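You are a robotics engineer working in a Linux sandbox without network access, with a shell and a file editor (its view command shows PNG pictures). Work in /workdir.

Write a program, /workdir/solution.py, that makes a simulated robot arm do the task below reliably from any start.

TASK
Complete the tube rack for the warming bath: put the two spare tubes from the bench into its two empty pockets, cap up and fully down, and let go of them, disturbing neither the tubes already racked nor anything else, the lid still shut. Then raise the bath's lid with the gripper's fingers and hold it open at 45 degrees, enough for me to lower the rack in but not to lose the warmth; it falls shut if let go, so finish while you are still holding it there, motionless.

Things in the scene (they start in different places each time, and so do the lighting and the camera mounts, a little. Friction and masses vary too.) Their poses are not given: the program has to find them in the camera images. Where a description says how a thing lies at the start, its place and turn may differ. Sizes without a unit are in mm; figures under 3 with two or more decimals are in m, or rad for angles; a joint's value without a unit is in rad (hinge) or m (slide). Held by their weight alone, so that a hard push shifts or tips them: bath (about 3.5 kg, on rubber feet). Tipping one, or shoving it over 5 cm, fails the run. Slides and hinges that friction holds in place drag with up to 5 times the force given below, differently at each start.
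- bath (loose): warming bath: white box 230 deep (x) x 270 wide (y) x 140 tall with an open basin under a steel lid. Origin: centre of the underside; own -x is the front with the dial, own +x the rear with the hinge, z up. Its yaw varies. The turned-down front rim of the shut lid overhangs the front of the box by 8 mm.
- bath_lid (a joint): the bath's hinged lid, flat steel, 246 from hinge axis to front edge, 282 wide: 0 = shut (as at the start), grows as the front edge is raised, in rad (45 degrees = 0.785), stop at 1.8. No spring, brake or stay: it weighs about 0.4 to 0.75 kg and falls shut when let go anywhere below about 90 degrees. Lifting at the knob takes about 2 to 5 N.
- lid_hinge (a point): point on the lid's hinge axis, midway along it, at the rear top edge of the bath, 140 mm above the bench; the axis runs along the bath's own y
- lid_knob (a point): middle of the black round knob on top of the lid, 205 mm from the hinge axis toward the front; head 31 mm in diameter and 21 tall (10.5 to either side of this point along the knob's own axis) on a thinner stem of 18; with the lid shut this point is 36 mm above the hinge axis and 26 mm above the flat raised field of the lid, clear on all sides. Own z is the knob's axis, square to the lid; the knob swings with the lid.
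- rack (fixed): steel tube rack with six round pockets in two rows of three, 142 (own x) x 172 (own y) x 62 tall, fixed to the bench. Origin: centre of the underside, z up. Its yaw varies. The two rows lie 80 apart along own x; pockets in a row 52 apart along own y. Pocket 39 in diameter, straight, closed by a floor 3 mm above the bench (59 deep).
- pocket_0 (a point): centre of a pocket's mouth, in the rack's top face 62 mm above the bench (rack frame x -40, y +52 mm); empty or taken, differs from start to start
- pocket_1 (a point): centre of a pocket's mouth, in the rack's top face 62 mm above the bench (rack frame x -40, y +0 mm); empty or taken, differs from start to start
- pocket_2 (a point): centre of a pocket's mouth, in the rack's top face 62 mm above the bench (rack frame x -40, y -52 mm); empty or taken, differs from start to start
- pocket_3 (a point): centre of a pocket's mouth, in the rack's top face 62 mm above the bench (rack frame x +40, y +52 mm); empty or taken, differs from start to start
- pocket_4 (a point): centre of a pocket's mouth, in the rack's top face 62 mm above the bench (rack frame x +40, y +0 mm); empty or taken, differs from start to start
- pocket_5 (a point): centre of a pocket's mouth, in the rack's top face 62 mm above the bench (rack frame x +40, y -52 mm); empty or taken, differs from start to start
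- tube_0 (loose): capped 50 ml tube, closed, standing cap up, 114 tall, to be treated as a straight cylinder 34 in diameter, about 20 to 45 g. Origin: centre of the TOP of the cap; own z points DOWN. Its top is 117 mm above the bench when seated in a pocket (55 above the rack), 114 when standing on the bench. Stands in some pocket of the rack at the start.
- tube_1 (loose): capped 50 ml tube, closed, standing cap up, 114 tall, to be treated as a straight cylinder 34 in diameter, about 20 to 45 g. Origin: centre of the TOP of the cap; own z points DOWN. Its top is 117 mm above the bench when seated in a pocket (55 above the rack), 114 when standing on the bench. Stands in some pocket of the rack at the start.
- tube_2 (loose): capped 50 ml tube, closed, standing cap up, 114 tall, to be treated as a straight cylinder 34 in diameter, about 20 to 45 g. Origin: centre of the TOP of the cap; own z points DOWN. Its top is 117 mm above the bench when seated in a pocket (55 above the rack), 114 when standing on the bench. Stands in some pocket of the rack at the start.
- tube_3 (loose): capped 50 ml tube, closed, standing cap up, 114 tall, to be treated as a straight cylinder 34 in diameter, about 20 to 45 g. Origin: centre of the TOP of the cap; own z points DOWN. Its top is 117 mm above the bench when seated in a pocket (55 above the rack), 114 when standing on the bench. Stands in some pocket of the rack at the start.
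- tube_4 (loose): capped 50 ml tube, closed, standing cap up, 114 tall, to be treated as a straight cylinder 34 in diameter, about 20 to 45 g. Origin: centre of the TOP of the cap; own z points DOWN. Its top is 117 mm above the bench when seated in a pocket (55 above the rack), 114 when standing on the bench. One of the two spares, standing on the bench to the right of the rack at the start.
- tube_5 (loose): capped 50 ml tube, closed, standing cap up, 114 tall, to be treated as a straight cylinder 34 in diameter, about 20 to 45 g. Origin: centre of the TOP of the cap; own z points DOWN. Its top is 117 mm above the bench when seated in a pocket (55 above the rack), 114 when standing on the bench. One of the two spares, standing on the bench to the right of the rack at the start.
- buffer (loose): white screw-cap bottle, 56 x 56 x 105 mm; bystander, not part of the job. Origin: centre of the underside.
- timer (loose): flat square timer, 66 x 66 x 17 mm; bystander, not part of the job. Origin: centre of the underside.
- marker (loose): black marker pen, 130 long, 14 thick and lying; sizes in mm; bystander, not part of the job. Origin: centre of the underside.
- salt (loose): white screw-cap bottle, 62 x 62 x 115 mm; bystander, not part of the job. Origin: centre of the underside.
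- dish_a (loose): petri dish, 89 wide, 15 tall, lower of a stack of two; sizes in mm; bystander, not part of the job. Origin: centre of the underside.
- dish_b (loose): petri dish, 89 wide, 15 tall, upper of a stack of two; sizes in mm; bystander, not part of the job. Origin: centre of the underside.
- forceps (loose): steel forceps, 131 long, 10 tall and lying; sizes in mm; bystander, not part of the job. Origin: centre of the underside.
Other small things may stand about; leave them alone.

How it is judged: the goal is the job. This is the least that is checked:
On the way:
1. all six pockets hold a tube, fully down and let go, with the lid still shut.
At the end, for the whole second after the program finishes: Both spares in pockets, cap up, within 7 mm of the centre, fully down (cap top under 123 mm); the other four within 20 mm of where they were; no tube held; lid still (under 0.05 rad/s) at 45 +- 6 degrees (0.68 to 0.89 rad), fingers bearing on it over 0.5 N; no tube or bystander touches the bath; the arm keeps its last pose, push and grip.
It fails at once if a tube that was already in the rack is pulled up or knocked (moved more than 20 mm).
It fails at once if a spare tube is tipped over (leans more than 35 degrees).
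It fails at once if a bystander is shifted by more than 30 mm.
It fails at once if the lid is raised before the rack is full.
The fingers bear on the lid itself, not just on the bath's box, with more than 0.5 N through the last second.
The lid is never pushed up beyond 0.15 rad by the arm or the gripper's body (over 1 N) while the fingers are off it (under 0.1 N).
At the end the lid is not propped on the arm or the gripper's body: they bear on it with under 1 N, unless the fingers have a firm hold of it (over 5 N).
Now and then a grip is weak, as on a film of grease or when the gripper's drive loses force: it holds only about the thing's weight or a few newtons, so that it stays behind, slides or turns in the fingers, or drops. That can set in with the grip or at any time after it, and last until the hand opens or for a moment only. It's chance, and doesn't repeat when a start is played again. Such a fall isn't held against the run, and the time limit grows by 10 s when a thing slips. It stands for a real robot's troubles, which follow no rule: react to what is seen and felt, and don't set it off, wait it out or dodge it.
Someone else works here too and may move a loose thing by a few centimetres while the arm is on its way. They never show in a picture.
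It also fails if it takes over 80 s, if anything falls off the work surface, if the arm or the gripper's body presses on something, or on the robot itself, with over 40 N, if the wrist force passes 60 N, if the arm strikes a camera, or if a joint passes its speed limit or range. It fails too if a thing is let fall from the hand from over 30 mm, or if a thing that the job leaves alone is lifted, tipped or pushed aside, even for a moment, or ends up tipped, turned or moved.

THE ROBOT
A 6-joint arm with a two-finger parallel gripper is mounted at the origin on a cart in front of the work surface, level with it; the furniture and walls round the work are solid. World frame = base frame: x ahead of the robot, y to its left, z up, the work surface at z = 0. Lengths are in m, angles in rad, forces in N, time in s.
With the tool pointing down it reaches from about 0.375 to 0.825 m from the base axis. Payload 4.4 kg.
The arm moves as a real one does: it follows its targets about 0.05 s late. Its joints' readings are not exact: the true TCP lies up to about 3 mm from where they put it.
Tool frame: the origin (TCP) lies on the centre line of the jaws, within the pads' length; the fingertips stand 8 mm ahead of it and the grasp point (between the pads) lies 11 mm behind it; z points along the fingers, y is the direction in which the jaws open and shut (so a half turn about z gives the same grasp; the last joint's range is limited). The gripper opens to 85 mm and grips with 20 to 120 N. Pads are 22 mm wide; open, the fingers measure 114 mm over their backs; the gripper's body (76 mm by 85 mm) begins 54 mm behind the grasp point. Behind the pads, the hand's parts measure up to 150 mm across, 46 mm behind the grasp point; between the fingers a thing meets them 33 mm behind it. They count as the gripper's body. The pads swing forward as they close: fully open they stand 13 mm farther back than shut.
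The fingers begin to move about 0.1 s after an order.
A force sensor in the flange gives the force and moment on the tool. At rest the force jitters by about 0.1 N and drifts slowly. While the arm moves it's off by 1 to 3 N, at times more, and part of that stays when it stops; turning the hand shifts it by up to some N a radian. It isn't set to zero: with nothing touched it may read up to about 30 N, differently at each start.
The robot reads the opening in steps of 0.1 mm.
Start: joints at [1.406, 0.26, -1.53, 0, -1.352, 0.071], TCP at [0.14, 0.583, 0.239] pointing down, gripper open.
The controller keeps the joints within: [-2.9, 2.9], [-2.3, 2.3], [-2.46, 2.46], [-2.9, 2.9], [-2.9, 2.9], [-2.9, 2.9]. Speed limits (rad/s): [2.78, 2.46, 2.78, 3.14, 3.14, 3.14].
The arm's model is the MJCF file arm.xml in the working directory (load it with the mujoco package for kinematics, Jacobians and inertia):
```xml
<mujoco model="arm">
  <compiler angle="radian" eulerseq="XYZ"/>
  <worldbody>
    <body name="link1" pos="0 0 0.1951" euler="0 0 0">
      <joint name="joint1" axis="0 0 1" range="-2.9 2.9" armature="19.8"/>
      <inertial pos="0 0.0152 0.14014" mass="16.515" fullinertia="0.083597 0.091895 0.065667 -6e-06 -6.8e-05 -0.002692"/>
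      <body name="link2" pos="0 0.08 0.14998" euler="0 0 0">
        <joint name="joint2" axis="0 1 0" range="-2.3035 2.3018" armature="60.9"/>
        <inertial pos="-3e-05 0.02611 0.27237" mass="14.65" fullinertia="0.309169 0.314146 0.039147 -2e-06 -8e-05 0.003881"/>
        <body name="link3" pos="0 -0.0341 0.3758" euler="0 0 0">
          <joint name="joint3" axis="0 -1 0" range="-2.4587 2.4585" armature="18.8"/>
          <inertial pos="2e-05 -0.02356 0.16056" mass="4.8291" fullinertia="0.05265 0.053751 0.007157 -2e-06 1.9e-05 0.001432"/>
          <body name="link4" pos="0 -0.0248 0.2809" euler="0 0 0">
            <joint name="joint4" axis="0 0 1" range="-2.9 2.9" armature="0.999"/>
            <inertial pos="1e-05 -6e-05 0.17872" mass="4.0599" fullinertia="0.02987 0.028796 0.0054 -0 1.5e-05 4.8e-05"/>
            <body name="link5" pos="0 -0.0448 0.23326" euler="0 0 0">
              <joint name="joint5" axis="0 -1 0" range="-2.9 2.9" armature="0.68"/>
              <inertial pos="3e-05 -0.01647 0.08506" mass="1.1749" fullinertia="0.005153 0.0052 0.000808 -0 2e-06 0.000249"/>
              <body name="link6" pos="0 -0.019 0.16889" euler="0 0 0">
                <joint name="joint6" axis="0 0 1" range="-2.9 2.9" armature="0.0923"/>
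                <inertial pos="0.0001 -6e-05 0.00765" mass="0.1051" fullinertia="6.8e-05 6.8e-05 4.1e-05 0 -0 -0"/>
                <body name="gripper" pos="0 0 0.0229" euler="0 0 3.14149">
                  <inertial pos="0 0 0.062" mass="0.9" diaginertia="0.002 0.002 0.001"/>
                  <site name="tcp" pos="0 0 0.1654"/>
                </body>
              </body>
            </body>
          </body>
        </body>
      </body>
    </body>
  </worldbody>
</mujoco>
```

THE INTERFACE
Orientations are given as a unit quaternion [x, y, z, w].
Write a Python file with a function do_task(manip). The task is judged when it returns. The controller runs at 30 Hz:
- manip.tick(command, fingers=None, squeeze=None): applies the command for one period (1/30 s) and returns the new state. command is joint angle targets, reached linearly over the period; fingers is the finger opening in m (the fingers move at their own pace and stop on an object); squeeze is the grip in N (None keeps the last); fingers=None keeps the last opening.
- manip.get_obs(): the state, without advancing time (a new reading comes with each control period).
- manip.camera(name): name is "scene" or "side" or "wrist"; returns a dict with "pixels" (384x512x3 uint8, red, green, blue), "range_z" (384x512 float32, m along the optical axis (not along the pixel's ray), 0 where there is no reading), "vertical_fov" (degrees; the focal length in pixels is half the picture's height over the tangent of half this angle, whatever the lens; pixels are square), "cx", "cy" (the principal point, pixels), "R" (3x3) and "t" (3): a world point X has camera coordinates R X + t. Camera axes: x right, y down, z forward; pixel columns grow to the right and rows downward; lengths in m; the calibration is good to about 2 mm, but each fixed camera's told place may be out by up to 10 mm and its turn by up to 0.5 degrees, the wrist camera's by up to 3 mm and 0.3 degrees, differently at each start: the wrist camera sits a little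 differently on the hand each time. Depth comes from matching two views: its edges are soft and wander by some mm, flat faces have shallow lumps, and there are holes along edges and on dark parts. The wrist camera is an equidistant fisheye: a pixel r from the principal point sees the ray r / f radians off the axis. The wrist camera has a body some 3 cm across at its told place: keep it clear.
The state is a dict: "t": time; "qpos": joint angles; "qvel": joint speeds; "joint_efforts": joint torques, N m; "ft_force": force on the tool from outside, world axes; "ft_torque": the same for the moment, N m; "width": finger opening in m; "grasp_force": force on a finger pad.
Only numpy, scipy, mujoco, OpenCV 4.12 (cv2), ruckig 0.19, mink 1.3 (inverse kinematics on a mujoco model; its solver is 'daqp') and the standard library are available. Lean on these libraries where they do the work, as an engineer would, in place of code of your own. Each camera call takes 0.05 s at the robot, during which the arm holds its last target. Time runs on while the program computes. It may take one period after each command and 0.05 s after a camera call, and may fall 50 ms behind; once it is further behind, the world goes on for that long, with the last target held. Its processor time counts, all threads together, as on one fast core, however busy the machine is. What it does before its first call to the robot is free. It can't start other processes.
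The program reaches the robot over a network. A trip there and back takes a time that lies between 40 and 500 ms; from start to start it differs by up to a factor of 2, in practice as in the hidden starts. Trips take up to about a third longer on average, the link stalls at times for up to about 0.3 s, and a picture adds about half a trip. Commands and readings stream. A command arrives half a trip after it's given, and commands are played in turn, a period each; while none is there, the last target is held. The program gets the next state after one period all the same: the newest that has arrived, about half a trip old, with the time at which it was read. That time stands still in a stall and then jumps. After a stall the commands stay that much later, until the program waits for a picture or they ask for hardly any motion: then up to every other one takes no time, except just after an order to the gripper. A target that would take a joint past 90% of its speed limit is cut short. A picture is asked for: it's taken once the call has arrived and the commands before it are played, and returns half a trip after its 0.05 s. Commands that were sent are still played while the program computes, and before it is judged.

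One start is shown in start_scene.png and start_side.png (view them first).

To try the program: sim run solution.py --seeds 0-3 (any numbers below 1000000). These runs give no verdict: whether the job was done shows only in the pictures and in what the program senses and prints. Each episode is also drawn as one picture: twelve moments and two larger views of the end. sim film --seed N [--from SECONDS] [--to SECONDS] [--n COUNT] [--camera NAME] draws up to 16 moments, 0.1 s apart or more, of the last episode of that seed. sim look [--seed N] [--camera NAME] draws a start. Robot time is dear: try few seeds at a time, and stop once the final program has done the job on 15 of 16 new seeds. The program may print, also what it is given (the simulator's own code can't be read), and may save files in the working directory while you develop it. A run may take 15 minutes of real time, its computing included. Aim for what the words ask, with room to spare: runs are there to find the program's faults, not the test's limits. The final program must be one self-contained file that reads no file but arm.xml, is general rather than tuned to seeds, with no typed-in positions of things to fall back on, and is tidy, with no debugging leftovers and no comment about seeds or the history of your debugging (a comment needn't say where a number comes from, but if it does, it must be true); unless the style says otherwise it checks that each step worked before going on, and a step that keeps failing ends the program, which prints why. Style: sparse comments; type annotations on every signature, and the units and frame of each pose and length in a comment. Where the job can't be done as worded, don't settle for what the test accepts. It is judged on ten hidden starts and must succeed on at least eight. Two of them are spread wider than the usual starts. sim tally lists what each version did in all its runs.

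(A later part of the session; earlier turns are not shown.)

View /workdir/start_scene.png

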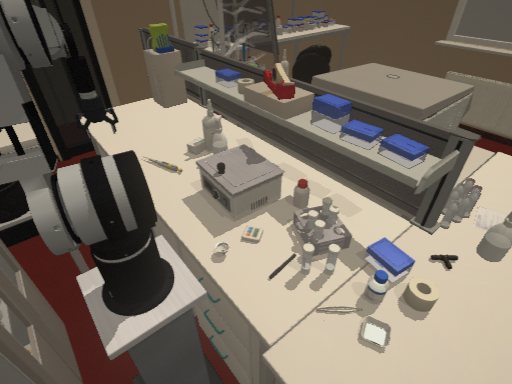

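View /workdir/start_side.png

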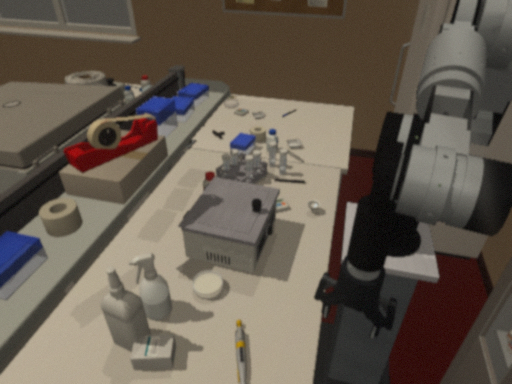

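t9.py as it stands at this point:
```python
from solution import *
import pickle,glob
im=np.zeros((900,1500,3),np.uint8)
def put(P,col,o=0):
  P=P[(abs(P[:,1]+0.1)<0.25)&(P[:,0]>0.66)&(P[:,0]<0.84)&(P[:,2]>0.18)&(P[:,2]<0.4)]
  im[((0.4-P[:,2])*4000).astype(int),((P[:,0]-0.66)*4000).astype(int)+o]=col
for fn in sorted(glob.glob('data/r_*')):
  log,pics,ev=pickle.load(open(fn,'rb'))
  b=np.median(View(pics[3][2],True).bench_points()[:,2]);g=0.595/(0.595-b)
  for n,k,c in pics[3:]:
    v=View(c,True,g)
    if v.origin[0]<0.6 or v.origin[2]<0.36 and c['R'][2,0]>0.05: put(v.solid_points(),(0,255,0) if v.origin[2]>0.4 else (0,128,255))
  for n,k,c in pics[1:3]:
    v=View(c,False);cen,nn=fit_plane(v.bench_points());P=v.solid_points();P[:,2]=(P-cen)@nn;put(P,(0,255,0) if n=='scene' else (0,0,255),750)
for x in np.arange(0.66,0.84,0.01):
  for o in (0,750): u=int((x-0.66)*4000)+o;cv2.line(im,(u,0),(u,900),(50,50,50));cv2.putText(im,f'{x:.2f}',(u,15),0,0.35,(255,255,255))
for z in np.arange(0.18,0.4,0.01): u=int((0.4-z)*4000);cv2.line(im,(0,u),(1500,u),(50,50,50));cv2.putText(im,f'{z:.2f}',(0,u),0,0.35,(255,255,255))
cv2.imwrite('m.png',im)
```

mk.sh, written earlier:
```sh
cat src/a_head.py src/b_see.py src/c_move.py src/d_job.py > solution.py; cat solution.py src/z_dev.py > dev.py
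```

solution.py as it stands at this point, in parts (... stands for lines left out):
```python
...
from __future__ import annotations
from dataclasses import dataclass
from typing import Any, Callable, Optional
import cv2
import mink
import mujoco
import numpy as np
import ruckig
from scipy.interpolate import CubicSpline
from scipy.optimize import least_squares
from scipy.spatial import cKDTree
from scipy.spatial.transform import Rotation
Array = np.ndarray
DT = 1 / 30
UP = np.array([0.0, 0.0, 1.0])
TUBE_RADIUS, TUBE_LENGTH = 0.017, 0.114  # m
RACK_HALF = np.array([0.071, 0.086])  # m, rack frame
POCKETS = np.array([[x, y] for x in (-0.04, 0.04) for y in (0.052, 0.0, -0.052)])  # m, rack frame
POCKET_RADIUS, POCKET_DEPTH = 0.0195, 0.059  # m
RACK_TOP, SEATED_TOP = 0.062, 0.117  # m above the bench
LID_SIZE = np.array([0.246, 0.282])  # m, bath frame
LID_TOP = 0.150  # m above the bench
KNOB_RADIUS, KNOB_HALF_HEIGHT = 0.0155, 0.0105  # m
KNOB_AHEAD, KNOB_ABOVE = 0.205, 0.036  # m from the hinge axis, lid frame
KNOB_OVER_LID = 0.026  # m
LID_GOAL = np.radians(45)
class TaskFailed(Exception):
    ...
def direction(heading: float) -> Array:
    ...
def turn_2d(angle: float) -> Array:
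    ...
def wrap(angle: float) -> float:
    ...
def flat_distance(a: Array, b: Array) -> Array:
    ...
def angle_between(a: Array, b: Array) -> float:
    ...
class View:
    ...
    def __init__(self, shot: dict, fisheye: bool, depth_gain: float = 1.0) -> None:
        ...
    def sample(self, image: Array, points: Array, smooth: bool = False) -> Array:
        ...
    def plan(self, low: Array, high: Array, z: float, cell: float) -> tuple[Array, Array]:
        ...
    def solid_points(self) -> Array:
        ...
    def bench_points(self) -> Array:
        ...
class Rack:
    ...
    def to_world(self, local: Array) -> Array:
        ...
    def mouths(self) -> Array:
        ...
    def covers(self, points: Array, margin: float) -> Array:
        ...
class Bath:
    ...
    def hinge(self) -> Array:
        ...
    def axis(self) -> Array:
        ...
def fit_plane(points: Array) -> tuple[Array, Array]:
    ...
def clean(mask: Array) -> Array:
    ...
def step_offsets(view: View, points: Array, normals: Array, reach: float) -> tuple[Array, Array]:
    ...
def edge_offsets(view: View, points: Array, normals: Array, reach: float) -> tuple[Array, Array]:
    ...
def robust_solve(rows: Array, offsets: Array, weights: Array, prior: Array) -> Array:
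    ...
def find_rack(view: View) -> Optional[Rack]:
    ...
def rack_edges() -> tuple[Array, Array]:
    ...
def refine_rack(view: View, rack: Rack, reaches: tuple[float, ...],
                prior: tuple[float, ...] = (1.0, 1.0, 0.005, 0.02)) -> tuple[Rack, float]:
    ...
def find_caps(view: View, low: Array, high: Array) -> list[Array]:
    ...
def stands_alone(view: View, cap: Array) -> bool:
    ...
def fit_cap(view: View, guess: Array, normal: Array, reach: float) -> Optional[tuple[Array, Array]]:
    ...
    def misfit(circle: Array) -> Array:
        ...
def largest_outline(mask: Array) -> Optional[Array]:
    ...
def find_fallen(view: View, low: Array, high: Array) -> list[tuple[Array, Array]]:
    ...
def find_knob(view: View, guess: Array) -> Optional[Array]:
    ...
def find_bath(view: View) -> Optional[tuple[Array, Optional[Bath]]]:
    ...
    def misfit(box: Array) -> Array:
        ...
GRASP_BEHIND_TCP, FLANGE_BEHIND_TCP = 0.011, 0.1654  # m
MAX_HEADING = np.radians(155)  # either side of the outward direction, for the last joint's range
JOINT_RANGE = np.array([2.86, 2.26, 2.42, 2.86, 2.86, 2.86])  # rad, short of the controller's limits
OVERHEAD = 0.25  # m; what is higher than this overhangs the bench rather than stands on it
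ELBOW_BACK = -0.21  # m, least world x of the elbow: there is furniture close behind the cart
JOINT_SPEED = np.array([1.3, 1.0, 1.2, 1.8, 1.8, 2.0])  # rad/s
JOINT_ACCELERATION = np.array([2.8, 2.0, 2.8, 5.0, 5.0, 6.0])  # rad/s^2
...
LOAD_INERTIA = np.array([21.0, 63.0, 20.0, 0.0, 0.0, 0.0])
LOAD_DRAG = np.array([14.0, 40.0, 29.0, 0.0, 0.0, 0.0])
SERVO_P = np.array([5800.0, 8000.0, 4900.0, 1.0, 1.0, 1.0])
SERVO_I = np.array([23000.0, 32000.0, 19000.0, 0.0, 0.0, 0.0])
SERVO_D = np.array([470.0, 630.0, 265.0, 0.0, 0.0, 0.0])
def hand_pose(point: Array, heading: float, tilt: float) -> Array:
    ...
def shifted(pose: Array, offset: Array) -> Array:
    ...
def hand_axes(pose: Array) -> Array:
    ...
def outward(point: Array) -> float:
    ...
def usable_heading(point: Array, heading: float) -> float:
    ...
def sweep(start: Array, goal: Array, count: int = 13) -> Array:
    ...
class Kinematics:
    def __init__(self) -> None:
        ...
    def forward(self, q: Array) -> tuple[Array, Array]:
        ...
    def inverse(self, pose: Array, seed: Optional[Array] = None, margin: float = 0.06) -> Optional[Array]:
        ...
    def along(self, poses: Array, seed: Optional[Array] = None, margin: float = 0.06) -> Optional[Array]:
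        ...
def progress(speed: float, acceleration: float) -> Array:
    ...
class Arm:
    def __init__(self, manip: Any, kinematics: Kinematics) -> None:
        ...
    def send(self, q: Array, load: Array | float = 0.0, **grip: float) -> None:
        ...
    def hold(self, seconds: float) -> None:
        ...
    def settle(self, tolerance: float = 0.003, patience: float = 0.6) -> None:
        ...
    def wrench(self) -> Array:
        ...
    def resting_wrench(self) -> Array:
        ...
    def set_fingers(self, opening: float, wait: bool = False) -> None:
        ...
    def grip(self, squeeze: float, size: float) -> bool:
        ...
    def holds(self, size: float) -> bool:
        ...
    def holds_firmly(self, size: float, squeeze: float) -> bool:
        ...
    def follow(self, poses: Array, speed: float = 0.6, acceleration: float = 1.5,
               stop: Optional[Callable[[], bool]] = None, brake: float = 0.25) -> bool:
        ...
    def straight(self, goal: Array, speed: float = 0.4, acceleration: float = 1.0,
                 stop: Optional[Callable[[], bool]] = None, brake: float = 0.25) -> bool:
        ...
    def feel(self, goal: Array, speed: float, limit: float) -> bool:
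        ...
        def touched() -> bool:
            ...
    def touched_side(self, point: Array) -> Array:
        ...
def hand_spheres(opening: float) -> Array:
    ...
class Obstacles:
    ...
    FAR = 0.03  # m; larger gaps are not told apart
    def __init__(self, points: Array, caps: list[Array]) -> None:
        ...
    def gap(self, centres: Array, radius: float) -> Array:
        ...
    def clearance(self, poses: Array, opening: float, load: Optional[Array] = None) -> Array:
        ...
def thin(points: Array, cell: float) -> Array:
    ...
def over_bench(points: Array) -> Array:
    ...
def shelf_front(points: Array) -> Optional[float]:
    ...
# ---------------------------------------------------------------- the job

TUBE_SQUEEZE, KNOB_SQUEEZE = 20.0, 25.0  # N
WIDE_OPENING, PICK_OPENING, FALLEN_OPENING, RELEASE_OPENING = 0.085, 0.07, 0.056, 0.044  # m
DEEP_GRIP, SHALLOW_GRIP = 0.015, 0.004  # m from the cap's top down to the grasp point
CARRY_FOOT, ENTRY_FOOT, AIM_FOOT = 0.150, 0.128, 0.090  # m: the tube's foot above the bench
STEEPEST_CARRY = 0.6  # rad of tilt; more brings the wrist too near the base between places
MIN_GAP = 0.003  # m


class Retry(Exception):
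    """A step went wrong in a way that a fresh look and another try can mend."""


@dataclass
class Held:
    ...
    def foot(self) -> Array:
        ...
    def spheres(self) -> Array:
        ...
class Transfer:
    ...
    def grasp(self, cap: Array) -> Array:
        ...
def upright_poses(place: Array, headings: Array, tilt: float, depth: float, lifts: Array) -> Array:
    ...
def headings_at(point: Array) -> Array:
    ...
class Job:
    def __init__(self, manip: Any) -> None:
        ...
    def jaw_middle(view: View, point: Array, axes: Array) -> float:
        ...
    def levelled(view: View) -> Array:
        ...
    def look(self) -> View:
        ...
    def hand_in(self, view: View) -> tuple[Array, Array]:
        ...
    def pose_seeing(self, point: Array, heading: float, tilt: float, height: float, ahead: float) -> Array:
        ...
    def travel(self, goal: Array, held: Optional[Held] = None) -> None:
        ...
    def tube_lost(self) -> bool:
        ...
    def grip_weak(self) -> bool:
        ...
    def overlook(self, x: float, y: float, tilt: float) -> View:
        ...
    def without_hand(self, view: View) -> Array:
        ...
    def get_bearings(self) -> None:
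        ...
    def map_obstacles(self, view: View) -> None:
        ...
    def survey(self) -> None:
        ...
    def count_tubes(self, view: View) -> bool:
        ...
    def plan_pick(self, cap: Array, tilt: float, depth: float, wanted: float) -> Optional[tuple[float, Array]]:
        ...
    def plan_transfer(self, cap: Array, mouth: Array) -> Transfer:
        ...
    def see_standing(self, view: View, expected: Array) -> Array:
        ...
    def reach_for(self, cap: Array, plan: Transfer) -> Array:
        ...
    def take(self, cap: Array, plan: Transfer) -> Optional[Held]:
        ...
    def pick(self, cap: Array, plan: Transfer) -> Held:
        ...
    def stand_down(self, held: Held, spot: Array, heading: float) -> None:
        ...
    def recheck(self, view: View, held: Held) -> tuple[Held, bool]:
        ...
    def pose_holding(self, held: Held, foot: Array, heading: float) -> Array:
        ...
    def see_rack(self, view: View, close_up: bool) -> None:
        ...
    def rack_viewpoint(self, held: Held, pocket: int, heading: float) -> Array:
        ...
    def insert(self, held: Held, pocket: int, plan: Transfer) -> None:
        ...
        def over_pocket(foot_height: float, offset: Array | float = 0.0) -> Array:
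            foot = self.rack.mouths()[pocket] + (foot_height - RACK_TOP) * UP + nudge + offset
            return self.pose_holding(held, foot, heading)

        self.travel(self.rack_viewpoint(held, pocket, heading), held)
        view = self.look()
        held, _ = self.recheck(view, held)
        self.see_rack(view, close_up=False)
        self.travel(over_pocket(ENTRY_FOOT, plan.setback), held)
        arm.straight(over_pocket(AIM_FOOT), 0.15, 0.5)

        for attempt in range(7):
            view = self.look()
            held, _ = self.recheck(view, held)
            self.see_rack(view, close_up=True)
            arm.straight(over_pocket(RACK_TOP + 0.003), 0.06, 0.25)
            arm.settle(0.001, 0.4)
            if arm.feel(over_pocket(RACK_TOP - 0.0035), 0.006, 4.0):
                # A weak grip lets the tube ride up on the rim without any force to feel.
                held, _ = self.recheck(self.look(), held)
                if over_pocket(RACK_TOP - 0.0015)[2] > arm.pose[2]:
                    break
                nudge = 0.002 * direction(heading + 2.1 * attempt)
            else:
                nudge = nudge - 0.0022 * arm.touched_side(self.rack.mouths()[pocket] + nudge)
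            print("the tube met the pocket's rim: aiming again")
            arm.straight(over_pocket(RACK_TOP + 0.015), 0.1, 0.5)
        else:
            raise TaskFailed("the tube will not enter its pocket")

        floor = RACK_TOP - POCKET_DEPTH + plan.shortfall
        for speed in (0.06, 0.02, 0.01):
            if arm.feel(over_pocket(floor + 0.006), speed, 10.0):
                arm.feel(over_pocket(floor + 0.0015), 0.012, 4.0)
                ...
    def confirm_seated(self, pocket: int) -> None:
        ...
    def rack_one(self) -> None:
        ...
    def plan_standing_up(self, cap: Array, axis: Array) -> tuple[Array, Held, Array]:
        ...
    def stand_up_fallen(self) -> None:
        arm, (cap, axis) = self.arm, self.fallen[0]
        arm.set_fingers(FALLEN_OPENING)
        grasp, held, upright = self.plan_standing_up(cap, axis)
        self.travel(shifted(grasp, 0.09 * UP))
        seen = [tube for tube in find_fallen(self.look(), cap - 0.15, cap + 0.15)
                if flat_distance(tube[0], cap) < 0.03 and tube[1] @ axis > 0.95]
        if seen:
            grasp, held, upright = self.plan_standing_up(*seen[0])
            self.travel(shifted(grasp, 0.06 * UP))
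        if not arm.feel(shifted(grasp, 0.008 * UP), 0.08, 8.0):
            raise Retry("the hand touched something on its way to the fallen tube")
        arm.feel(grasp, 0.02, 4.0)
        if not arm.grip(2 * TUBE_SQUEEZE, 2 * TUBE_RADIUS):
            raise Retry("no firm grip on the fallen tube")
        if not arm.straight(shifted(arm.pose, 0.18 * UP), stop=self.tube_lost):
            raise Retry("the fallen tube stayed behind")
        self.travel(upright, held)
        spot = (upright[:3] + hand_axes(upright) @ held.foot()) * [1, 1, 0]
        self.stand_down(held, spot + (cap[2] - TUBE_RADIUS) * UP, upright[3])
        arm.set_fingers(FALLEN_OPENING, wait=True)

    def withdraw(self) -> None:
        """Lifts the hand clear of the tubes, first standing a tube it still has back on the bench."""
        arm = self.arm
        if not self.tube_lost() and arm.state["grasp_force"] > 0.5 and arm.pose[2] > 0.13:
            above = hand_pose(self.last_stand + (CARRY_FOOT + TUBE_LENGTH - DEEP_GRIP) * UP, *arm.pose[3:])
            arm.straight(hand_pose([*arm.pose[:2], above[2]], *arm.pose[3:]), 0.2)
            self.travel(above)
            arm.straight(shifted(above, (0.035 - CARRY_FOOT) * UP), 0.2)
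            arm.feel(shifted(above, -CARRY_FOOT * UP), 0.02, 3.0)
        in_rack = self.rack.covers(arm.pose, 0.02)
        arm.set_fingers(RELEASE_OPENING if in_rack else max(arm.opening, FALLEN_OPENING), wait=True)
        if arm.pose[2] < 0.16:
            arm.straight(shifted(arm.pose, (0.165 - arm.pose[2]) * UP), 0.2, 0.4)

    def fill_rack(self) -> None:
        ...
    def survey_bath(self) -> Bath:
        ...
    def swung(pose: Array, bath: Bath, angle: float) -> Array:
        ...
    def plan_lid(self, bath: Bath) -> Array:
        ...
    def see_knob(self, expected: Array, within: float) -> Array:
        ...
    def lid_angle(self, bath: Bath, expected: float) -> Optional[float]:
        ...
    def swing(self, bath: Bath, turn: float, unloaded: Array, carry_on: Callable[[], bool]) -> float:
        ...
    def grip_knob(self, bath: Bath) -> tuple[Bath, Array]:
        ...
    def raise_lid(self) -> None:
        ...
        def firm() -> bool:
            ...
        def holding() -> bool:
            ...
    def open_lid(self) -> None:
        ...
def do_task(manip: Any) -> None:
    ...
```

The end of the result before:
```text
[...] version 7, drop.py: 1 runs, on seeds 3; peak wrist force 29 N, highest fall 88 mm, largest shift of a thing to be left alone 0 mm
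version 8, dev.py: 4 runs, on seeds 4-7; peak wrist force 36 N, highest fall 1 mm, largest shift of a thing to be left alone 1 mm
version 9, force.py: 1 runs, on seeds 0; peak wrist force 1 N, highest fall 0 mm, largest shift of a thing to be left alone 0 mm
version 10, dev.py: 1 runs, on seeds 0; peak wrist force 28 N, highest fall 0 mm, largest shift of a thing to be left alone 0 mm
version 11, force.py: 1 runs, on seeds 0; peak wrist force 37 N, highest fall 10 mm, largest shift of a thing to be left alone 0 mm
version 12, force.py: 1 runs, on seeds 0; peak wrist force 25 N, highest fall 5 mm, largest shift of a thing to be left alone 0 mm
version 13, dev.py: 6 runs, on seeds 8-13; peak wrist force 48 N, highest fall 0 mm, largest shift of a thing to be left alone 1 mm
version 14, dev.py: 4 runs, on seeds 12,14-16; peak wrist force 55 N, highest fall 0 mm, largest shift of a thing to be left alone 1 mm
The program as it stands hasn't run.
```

```bash
cd /workdir && sed -n 270,368p src/d_job.py; ls -t data | head; cat trk.py
```

```text
        self.travel(plan.grasp(cap + 0.055 * UP))
        view = self.look()
        cap = self.see_standing(view, cap)
        grasp = plan.grasp(cap)
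        others = thin(over_bench(view.solid_points()), 0.004)
        others = others[(others[:, 2] < cap[2] + 0.008) & (flat_distance(others, cap) > 0.03)]
        if Obstacles(others, []).clearance(grasp, PICK_OPENING) < 0:
            raise Retry("something now stands in the fingers' way")
        if not self.arm.feel(grasp, 0.12, 8.0):
            raise Retry("the hand touched something on its way to the tube")
        return cap

    def take(self, cap: Array, plan: Transfer) -> Optional[Held]:
        """Closes on the standing tube between the fingers; None if the grip is not firm."""
        arm = self.arm
        view = self.look()
        top = fit_cap(view, cap, UP, 0.015)
        if top is None or flat_distance(top[0], cap) > 0.01:
            raise Retry("the tube is no longer where it was")
        self.last_stand = top[0] - TUBE_LENGTH * fit_plane(view.bench_points())[1]
        grasp = plan.grasp(top[0])
        if np.linalg.norm(grasp - arm.pose) > 0.0015:
            arm.straight(grasp, 0.05, 0.3)
            arm.settle(0.001)
        if not arm.grip(TUBE_SQUEEZE, 2 * TUBE_RADIUS):
            return None
        view = self.look()
        top = fit_cap(view, top[0], UP, 0.008)
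        if top is None or self.grip_weak():
            return None
        # The jaws pull the cap to their middle while the foot stays put, and the tube keeps that lean.
        point, axes = self.hand_in(view)
        axis = (self.last_stand - top[0]) @ axes
        return Held((top[0] - point) @ axes, axis / np.linalg.norm(axis), -top[1] @ axes)

    def pick(self, cap: Array, plan: Transfer) -> Held:
        """Takes a tube up to carrying height, standing it down for a new grip if the grip gives way."""
        arm = self.arm
        cap = self.reach_for(cap, plan)
        for _ in range(3):
            held = self.take(cap, plan)
            if held is not None:
                carrying = shifted(arm.pose, plan.lift)
                lifted = arm.straight(carrying, stop=self.grip_weak, brake=0.15)
                held, slipped = self.recheck(self.look(), held)
                if not slipped and not self.grip_weak():
                    if lifted or arm.straight(carrying, stop=self.tube_lost):
                        return held
                    raise Retry("the tube fell from the fingers")
                self.stand_down(held, self.last_stand, plan.pick_heading)
            print("the grip on the tube gave way: gripping again")
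            arm.set_fingers(PICK_OPENING, wait=True)
        raise Retry("no firm grip on the tube")

    def stand_down(self, held: Held, spot: Array, heading: float) -> None:
        """Lowers the held tube onto the bench at a spot (m, world)."""
        self.arm.straight(self.pose_holding(held, spot + 0.008 * UP, heading), 0.2, 0.6)
        if not self.tube_lost():
            self.arm.feel(self.pose_holding(held, spot - 0.002 * UP, heading), 0.012, 3.0)

    def recheck(self, view: View, held: Held) -> tuple[Held, bool]:
        """How the tube now lies in the hand, and whether it has slipped."""
        point, axes = self.hand_in(view)
        top = None if self.tube_lost() else fit_cap(view, point + axes @ held.cap, -axes @ held.axis, 0.02)
        if top is None:
            raise Retry("the tube has slipped from the fingers")
        cap, seen_axis = axes.T @ (top[0] - point), -top[1] @ axes
        turned = angle_between(seen_axis, held.seen_axis) > np.radians(2.5)
        slipped = turned or np.linalg.norm(cap - held.cap) > 0.002
        if turned:
            return Held(cap, seen_axis, seen_axis), True
        return Held(cap, held.axis, held.seen_axis), slipped

    def pose_holding(self, held: Held, foot: Array, heading: float) -> Array:
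        """The hand pose that has the held tube upright with its foot at a point."""
        pose = hand_pose(foot, heading, -np.arctan2(held.axis[0], held.axis[2]))
        return shifted(pose, -hand_axes(pose) @ held.foot())

    def see_rack(self, view: View, close_up: bool) -> None:
        """Renews the rack's pose. Close up the hand hides much of it, so only a small shift is believed."""
        if close_up:
            rack, agreement = refine_rack(view, self.rack, (0.0025, 0.002), (25.0, 25.0, 5.0, 5.0))
        else:
            rack, agreement = refine_rack(view, self.rack, (0.01, 0.006, 0.003, 0.002))
        if agreement > 0.18 and flat_distance(rack.centre, self.rack.centre) < 0.012:
            self.rack = rack

    def rack_viewpoint(self, held: Held, pocket: int, heading: float) -> Array:
        """A clear hand pose, turned as for the pocket, from which the rack shows past the held tube."""
        holding = self.pose_holding(held, CARRY_FOOT * UP, heading)
        target = (self.rack.centre + self.rack.mouths()[pocket]) / 2
        for tilt in np.minimum(holding[4], [np.inf, STEEPEST_CARRY, STEEPEST_CARRY - 0.12]):
            for ahead in (0.1 - 0.1 * tilt, 0.2, -0.05):
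                ideal = self.pose_seeing(target, heading, tilt, holding[2], ahead)
                for back in (0.0, 0.03, 0.06, 0.09, 0.12, -0.04):
                    pose = shifted(ideal, np.array([-back, 0, 0]))
                    if (self.obstacles.clearance(pose, self.arm.opening, held.spheres()) > 0.018
                            and self.kinematics.inverse(pose) is not None):
                        return pose
r_1799221637111.pkl
r_1799221636621.pkl
r_1799221630850.pkl
r_1799221623864.pkl
r_1799221460194.pkl
r_1799221452619.pkl
r_1799221378748.pkl
r_1799221377060.pkl
r_1799221365890.pkl
r_1799221363596.pkl
import sys,pickle,glob
from solution import *
np.set_printoptions(linewidth=200,suppress=True,precision=4)
fn=sys.argv[1] if sys.argv[1].endswith('pkl') else sorted(glob.glob('data/r_*'))[int(sys.argv[1])]
log,pics,ev=pickle.load(open(fn,'rb'));K=Kinematics()
for i in range(int(sys.argv[2]),min(len(log),int(sys.argv[3])),int(sys.argv[4])):
  c,k,o,q=log[i];p=K.forward(o['qpos'])[0];d=K.forward(q)[0]
  print(i,round(o['t'],2),(d*1000).round(1),((p-d)*1000).round(1),o['ft_force'].round(1),round(o['width']*1000,1),round(o['grasp_force'],1))
```

```bash
cd /workdir && cat > t9.py <<'E'
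import pickle,glob,numpy as np
for fn in sorted(glob.glob('data/r_*'))[-14:]:
    log,pics,ev=pickle.load(open(fn,'rb'))
    F=np.array([l[2]['ft_force'] for l in log]); d=np.linalg.norm(F-F[0],axis=1)
    print(fn,len(log),d.max().round(1),d.argmax(),[(e[0],e[1]) for e in ev if e[0] in('take','confirm_seated','swing')])
E
python t9.py
```

```text
data/r_1799220797434.pkl 217 14.4 185 []
data/r_1799220876757.pkl 1386 33.6 1243 [('take', 264), ('confirm_seated', 612), ('take', 757), ('confirm_seated', 1070), ('swing', 1337)]
data/r_1799221087146.pkl 2067 47.3 850 [('take', 286), ('confirm_seated', 1050), ('take', 1169), ('confirm_seated', 1481)]
data/r_1799221266362.pkl 1680 28.6 1537 [('take', 286), ('confirm_seated', 827), ('take', 946), ('confirm_seated', 1363), ('swing', 1631)]
data/r_1799221363596.pkl 1297 24.4 1154 [('take', 249), ('confirm_seated', 559), ('take', 669), ('confirm_seated', 982), ('swing', 1248)]
data/r_1799221365890.pkl 1331 23.0 1239 [('take', 270), ('confirm_seated', 595), ('take', 692), ('confirm_seated', 999), ('swing', 1265), ('swing', 1318)]
data/r_1799221377060.pkl 1446 39.3 1302 [('take', 253), ('confirm_seated', 559), ('take', 794), ('confirm_seated', 1122), ('swing', 1397)]
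data/r_1799221378748.pkl 1460 33.9 1262 [('take', 248), ('confirm_seated', 556), ('take', 800), ('confirm_seated', 1110), ('swing', 1358), ('swing', 1411)]
data/r_1799221452619.pkl 1511 51.5 1317 [('take', 260), ('confirm_seated', 672), ('take', 791), ('confirm_seated', 1123), ('swing', 1409), ('swing', 1462)]
data/r_1799221460194.pkl 1524 26.8 1327 [('take', 270), ('confirm_seated', 597), ('take', 842), ('confirm_seated', 1157), ('swing', 1422), ('swing', 1475)]
data/r_1799221623864.pkl 1398 11.7 1272 [('take', 260), ('confirm_seated', 585), ('take', 724), ('confirm_seated', 1054), ('swing', 1385)]
data/r_1799221630850.pkl 1325 18.6 1192 [('take', 226), ('confirm_seated', 545), ('take', 676), ('confirm_seated', 980), ('swing', 1312)]
data/r_1799221636621.pkl 1443 17.0 1398 [('take', 387), ('confirm_seated', 699), ('take', 795), ('confirm_seated', 1127), ('swing', 1430)]
data/r_1799221637111.pkl 1433 68.6 296 [('take', 245), ('take', 362), ('confirm_seated', 688), ('take', 787), ('confirm_seated', 1118), ('swing', 1420)]
```

```bash
cd /workdir && python trk.py data/r_1799221637111.pkl 225 325 1
```

```text
225 8.47 [ 494.7 -312.5  100.6] [-0.1 -0.  -0.6] [ 6.6  6.7 -2.6] 70.0 0.0
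226 8.5 [ 494.7 -312.5  100.6] [-0.1 -0.  -0.6] [ 6.8  6.6 -2.8] 70.0 0.0
227 8.67 [ 494.7 -312.5  100.6] [-0.1 -0.  -0.6] [ 6.8  6.7 -2.9] 70.0 0.0
228 8.7 [ 494.7 -312.5  100.6] [-0.1 -0.  -0.6] [ 7.   6.7 -2.8] 70.0 0.0
229 8.73 [ 494.7 -312.5  100.6] [-0.1 -0.  -0.6] [ 6.8  6.8 -2.7] 70.0 0.0
230 8.77 [ 494.7 -312.5  100.6] [-0.1 -0.  -0.6] [ 6.9  6.6 -2.9] 70.0 0.0
231 8.8 [ 494.7 -312.5  100.6] [-0.1 -0.  -0.6] [ 7.1  6.7 -2.8] 69.5 0.0
232 8.83 [ 494.7 -312.5  100.6] [-0.1 -0.  -0.6] [ 6.9  6.6 -3. ] 65.4 0.0
233 8.87 [ 494.7 -312.5  100.6] [-0.1 -0.  -0.6] [ 6.8  6.5 -3.1] 60.6 0.0
234 8.9 [ 494.7 -312.5  100.6] [-0.1 -0.  -0.6] [ 6.7  6.4 -2.6] 55.8 0.0
235 8.93 [ 494.7 -312.5  100.6] [-0.1 -0.  -0.6] [ 6.6  6.6 -2.9] 50.8 0.0
236 8.97 [ 494.7 -312.5  100.6] [-0.1 -0.  -0.6] [ 6.9  6.6 -3.2] 45.8 0.0
237 9.0 [ 494.7 -312.5  100.6] [-0.1 -0.  -0.6] [ 6.8  6.5 -3. ] 40.6 0.0
238 9.03 [ 494.7 -312.5  100.6] [-0.1 -0.  -0.6] [ 6.8  6.6 -2.9] 35.6 0.0
239 9.07 [ 494.7 -312.5  100.6] [-0.  -0.  -0.5] [6.2 6.4 2.4] 33.4 21.7
240 9.1 [ 494.7 -312.5  100.6] [-0.  -0.  -0.5] [6.  6.5 4.2] 33.4 22.0
241 9.13 [ 494.7 -312.5  100.6] [-0.  -0.  -0.5] [6.4 6.5 4.3] 33.4 22.0
242 9.17 [ 494.7 -312.5  100.6] [-0.  -0.  -0.5] [6.1 6.5 4.5] 33.4 22.0
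243 9.2 [ 494.7 -312.5  100.6] [-0.  -0.  -0.5] [6.2 6.5 4.5] 33.4 22.0
244 9.23 [ 494.7 -312.5  100.6] [-0.1 -0.  -0.5] [ 7.6  6.3 -2.8] 33.4 21.4
245 9.41 [ 494.7 -312.5  100.6] [-0.1 -0.  -0.6] [ 6.8  6.7 -2.7] 33.9 1.4
246 9.44 [ 494.7 -312.5  100.6] [-0.1 -0.  -0.6] [ 6.9  6.5 -2.6] 33.9 1.4
247 9.47 [ 494.7 -312.5  100.6] [-0.1 -0.  -0.6] [ 6.8  6.6 -2.6] 34.0 1.3
248 9.51 [ 494.7 -312.5  100.6] [-0.1 -0.  -0.6] [ 6.8  6.4 -2.5] 34.0 1.3
249 9.54 [ 494.7 -312.5  100.6] [-0.1 -0.  -0.6] [ 6.6  6.5 -2.7] 34.0 1.3
250 9.57 [ 494.7 -312.5  100.6] [-0.1 -0.  -0.6] [ 6.7  6.6 -2.6] 34.0 1.3
251 9.61 [ 494.7 -312.5  100.6] [-0.1 -0.  -0.6] [ 6.6  6.6 -2.7] 34.0 1.3
252 9.78 [ 494.7 -312.5  100.6] [-0.3  0.1 -0.8] [ 6.5  6.3 -2.9] 34.0 1.3
253 9.82 [ 494.7 -312.5  100.7] [-0.5  0.2 -1. ] [ 7.   6.6 -2.9] 34.0 1.2
254 9.85 [ 494.7 -312.5  100.8] [-0.7  0.3 -1.3] [ 7.2  6.6 -3.3] 34.0 1.3
255 9.88 [ 494.7 -312.5  101.1] [-0.8  0.4 -1.7] [ 6.7  6.5 -3.2] 34.0 1.3
256 9.92 [ 494.6 -312.5  101.6] [-0.8  0.4 -2.3] [ 6.7  6.5 -3.3] 34.0 1.3
257 9.95 [ 494.6 -312.5  102.4] [-0.7  0.4 -2.9] [ 6.7  6.2 -3.6] 34.0 1.2
258 9.98 [ 494.6 -312.5  103.3] [-0.6  0.3 -3.5] [ 6.5  6.6 -3.4] 34.0 1.2
259 10.02 [ 494.5 -312.5  104.3] [-0.4  0.2 -4.1] [ 6.8  6.3 -3.8] 34.0 1.2
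260 10.05 [ 494.5 -312.5  105.3] [-0.1  0.  -4.4] [ 7.1  6.5 -3.8] 34.0 1.2
261 10.08 [ 494.4 -312.4  106.2] [ 0.2 -0.1 -4.6] [ 7.3  6.2 -3.5] 34.0 1.1
262 10.12 [ 494.4 -312.4  106.9] [ 0.6 -0.3 -4.5] [ 7.2  5.9 -3.1] 33.2 24.7
263 10.15 [ 494.4 -312.4  107.4] [ 0.5 -0.2 -4.1] [ 7.5  5.9 -3.3] 33.2 24.7
264 10.18 [ 494.4 -312.4  107.7] [-0.1  0.1 -3.5] [ 6.7  6.4 -3.6] 33.2 24.7
265 10.22 [ 494.4 -312.4  107.9] [-0.6  0.3 -2.9] [ 6.9  6.6 -3.3] 33.2 24.7
266 10.25 [ 494.4 -312.4  107.9] [-0.9  0.5 -2.4] [ 6.8  6.4 -3. ] 33.2 24.7
267 10.28 [ 494.4 -312.4  107.9] [-1.   0.6 -1.9] [ 7.   6.4 -3.1] 33.2 24.7
268 10.32 [ 494.4 -312.4  107.9] [-1.2  0.6 -1.7] [ 7.2  6.7 -3.5] 33.2 24.7
269 10.35 [ 494.4 -312.4  107.9] [-1.2  0.7 -1.5] [ 7.1  6.  -3.7] 33.2 24.7
270 10.38 [ 494.4 -312.4  107.9] [-1.3  0.7 -1.4] [ 6.8  5.9 -3.7] 33.2 24.7
271 10.42 [ 494.4 -312.4  107.9] [-1.4  0.8 -1.4] [ 7.   5.9 -3.5] 33.2 24.7
272 10.45 [ 494.4 -312.4  107.9] [-1.5  0.8 -1.4] [ 6.9  6.2 -3.6] 33.2 24.7
273 10.48 [ 494.4 -312.4  107.7] [-1.6  0.8 -1.2] [ 7.   6.2 -3.6] 33.2 24.7
274 10.52 [ 494.4 -312.4  107.4] [-1.6  0.9 -0.9] [ 7.   6.  -3.4] 33.2 24.7
275 10.55 [ 494.4 -312.4  107.1] [-1.6  0.9 -0.6] [ 7.   6.1 -3.2] 33.2 24.7
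276 10.58 [ 494.4 -312.4  106.7] [-1.6  0.9 -0.2] [ 7.1  6.1 -3.5] 33.2 24.7
277 10.62 [ 494.4 -312.4  106.3] [-1.6  0.9  0.2] [ 7.   6.1 -3.4] 33.2 24.7
278 10.65 [ 494.4 -312.4  105.9] [-1.6  0.9  0.6] [ 7.1  6.1 -3.5] 33.2 24.7
279 10.68 [ 494.4 -312.4  105.5] [-1.6  0.9  1. ] [ 6.8  6.2 -3.2] 33.2 24.7
280 10.72 [ 494.4 -312.4  105.1] [-1.6  0.9  1.4] [ 7.1  6.2 -3.5] 33.2 24.7
281 10.75 [ 494.4 -312.4  104.7] [-1.5  0.8  1.9] [ 7.   6.4 -3.6] 33.2 24.7
282 10.78 [ 494.4 -312.4  104.3] [-1.3  0.7  2.5] [ 6.6  6.6 -3.5] 33.2 24.7
283 10.82 [ 494.4 -312.4  103.9] [-1.   0.6  3.1] [ 7.1  6.3 -3.6] 33.2 24.7
284 10.85 [ 494.4 -312.4  103.5] [-0.8  0.5  3.7] [ 7.2  6.6 -3.4] 33.2 24.7
285 10.88 [ 494.4 -312.4  103.1] [-0.7  0.4  4.2] [ 7.   6.6 -3.1] 33.2 24.7
286 10.92 [ 494.4 -312.4  102.7] [-0.7  0.4  4.4] [ 6.6  6.9 -2.8] 33.2 24.7
287 10.95 [ 494.4 -312.4  102.3] [-0.3  0.2  4.5] [ 7.1  7.  -3. ] 33.2 24.7
288 10.98 [ 494.4 -312.4  101.9] [ 0.1 -0.   4.4] [ 7.3  7.  -3.2] 33.2 24.7
289 11.02 [ 494.4 -312.4  101.5] [ 0.3 -0.2  4.2] [ 7.3  7.  -3.1] 33.2 24.7
290 11.05 [ 494.4 -312.4  101.1] [ 0.4 -0.2  3.9] [ 7.2  7.  -2.8] 33.2 24.7
291 11.08 [ 494.4 -312.4  100.7] [ 0.4 -0.2  3.5] [ 7.   6.4 -2.7] 33.2 24.7
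292 11.12 [ 494.4 -312.4  100.3] [ 0.5 -0.3  3.1] [ 7.2  6.5 -3. ] 33.2 24.7
293 11.15 [ 494.4 -312.4  100. ] [ 0.5 -0.3  2.7] [ 6.6  6.3 -2.9] 33.2 24.7
294 11.18 [ 494.4 -312.4   99.6] [ 0.6 -0.3  2.4] [ 6.5  6.3 -3.1] 33.2 24.7
295 11.22 [ 494.4 -312.4   99.2] [ 0.7 -0.4  2.5] [ 3.2  9.1 46.7] 33.2 29.4
296 11.25 [ 495.  -312.8  101.7] [ 0.1 -0.1 -0.1] [ 2.4  9.3 65.4] 33.4 31.2
297 11.28 [ 495.  -312.8  101.7] [ 0.3 -0.2 -0. ] [ 0.9  8.7 50.9] 33.4 29.8
298 11.32 [ 495.  -312.8  101.7] [ 0.4 -0.3  0.1] [ 0.1  8.5 39.1] 33.2 28.8
299 11.35 [ 495.  -312.8  101.7] [ 0.6 -0.3  0.2] [ 0.6  7.3 23.8] 33.2 27.4
300 11.38 [ 495.  -312.8  101.7] [ 0.7 -0.4  0.2] [ 4.  8. 13.] 33.2 26.4
301 11.42 [ 495.  -312.8  101.7] [ 0.8 -0.4  0.2] [ 9.5  6.  -3.2] 33.9 6.0
302 11.45 [ 495.  -312.8  101.7] [ 0.7 -0.3  0.2] [ 7.1  6.2 -2.7] 38.0 0.0
303 11.48 [ 495.  -312.8  101.7] [ 0.7 -0.3  0.1] [ 6.7  6.2 -3.5] 42.9 0.0
304 11.52 [ 495.  -312.8  101.7] [ 0.7 -0.3  0.1] [ 6.7  6.2 -3. ] 47.8 0.0
305 11.55 [ 495.  -312.8  101.7] [ 0.7 -0.3  0.1] [ 6.9  6.4 -3.2] 52.8 0.0
306 11.58 [ 495.  -312.8  101.7] [ 0.7 -0.3  0.1] [ 6.9  6.5 -3.2] 57.6 0.0
307 11.62 [ 495.  -312.8  101.7] [ 0.7 -0.3  0.1] [ 7.   6.2 -3. ] 62.5 0.0
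308 11.65 [ 495.  -312.8  101.7] [ 0.7 -0.3  0.1] [ 7.   6.3 -3.4] 67.2 0.0
309 11.68 [ 495.  -312.8  101.7] [ 0.7 -0.3  0.1] [ 7.   6.4 -3. ] 69.8 0.0
310 11.72 [ 495.  -312.8  101.7] [ 0.7 -0.3  0.1] [ 6.7  6.3 -2.9] 70.0 0.0
311 11.75 [ 495.  -312.8  101.7] [ 0.7 -0.3  0.1] [ 6.9  6.4 -3.2] 70.0 0.0
312 11.92 [ 495.  -312.8  101.7] [ 0.7 -0.3  0.1] [ 6.8  6.3 -3.2] 70.0 0.0
313 11.95 [ 495.  -312.8  101.7] [ 0.7 -0.3  0.1] [ 6.9  6.3 -2.9] 70.0 0.0
314 11.98 [ 495.1 -312.8  101.6] [ 0.7 -0.3  0.2] [ 6.8  6.2 -3.4] 70.0 0.0
315 12.02 [ 495.1 -312.9  101.6] [ 0.7 -0.3  0.2] [ 6.7  6.2 -3.3] 70.0 0.0
316 12.05 [ 495.1 -312.9  101.5] [ 0.6 -0.3  0.3] [ 6.8  6.5 -3.2] 70.0 0.0
317 12.08 [ 495.2 -312.9  101.4] [ 0.5 -0.2  0.4] [ 6.8  6.  -3.2] 70.0 0.0
318 12.12 [ 495.3 -313.   101.2] [ 0.4 -0.1  0.5] [ 6.8  6.5 -3.2] 70.0 0.0
319 12.15 [ 495.4 -313.1  101.1] [ 0.3 -0.   0.7] [ 6.8  6.4 -3.2] 70.0 0.0
320 12.18 [ 495.5 -313.2  100.9] [0.2 0.  0.9] [ 6.8  6.4 -3.2] 70.0 0.0
321 12.22 [ 495.6 -313.2  100.8] [0.1 0.1 1. ] [ 7.   6.2 -3.2] 70.0 0.0
322 12.25 [ 495.7 -313.3  100.7] [0.  0.2 1.1] [ 6.9  6.3 -3.2] 70.0 0.0
323 12.28 [ 495.8 -313.3  100.6] [-0.1  0.2  1.1] [ 7.1  6.3 -2.9] 70.0 0.0
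324 12.32 [ 495.8 -313.4  100.5] [-0.2  0.3  0.9] [ 7.   6.3 -2.9] 70.0 0.0
```

```bash
cd /workdir && python - <<'E'
p='src/d_job.py'; s=open(p).read()
old=s[s.index('    def stand_down('):s.index('    def recheck(')]
new='''    def stand_down(self, held: Held, spot: Array, heading: float, cap_in_view: bool = True) -> None:
        """Lowers the held tube to just above a spot on the bench (m, world): the arm is too stiff to press on it."""
        for height, speed in ((0.035, 0.2), (0.009, 0.04), (0.0025, CREEP)):
            goal = self.pose_holding(held, spot + height * UP, heading)
            if self.arm.pose[2] < goal[2] + 0.002:
                continue
            if not self.arm.feel(goal, speed, 4.0 if speed == CREEP else 10.0):
                return
            if cap_in_view:
                held, _ = self.recheck(self.look(), held)

'''
s=s.replace(old,new)
def rep(a,b):
    global s
    assert s.count(a)==1,a
    s=s.replace(a,b)
rep("MIN_GAP = 0.003  # m\n","MIN_GAP = 0.003  # m\nCREEP = 0.006  # m/s, where the tube may meet something hard\n")
rep("over_pocket(RACK_TOP - 0.0035), 0.006, 4.0","over_pocket(RACK_TOP - 0.0035), CREEP, 4.0")
rep("arm.feel(over_pocket(floor + 0.0015), 0.012, 4.0)","arm.feel(over_pocket(floor + 0.0025), CREEP, 4.0)")
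rep("arm.feel(grasp, 0.02, 4.0)","arm.feel(grasp, CREEP, 4.0)")
rep("(cap[2] - TUBE_RADIUS) * UP, upright[3])","(cap[2] - TUBE_RADIUS) * UP, upright[3], cap_in_view=False)")
rep("arm.feel(shifted(above, -CARRY_FOOT * UP), 0.02, 3.0)","arm.feel(shifted(above, -CARRY_FOOT * UP), CREEP, 4.0)")
open(p,'w').write(s)
E
sh mk.sh; awk 'length>120{print FILENAME": "FNR": "length}' solution.py
python - <<'E'
import ast,re
src=open('/workdir/solution.py').read(); t=ast.parse(src)
for n in ast.walk(t):
    if isinstance(n,ast.FunctionDef):
        if n.returns is None or any(a.annotation is None and a.arg!='self' for a in n.args.args): print('unannotated',n.name)
        if len(re.findall(r'\b'+n.name+r'\b',src))<2: print('unused',n.name)
    if isinstance(n,ast.Lambda): pass
for n in t.body:
    if isinstance(n,ast.Assign):
        for x in ast.walk(n.targets[0]):
            if isinstance(x,ast.Name) and len(re.findall(r'\b'+x.id+r'\b',src))<2: print('unused',x.id)
    if isinstance(n,(ast.Import,ast.ImportFrom)):
        for a in n.names:
            if len(re.findall(r'\b'+(a.asname or a.name)+r'\b',src))<2: print('unused import',a.name)
E
grep -n -i 'seed\|debug' solution.py
```

```text
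unused do_task
unused import annotations
483:    def inverse(self, pose: Array, seed: Optional[Array] = None, margin: float = 0.06) -> Optional[Array]:
485:        if seed is None:
486:            seed = np.array([outward(pose), 0.0, -1.8, 0.0, -1.3, outward(pose) - pose[3]])
488:        self.config.update(np.clip(seed, -JOINT_RANGE, JOINT_RANGE))
501:    def along(self, poses: Array, seed: Optional[Array] = None, margin: float = 0.06) -> Optional[Array]:
504:            seed = self.inverse(pose, seed, margin)
505:            if seed is None:
507:            path.append(seed)
```

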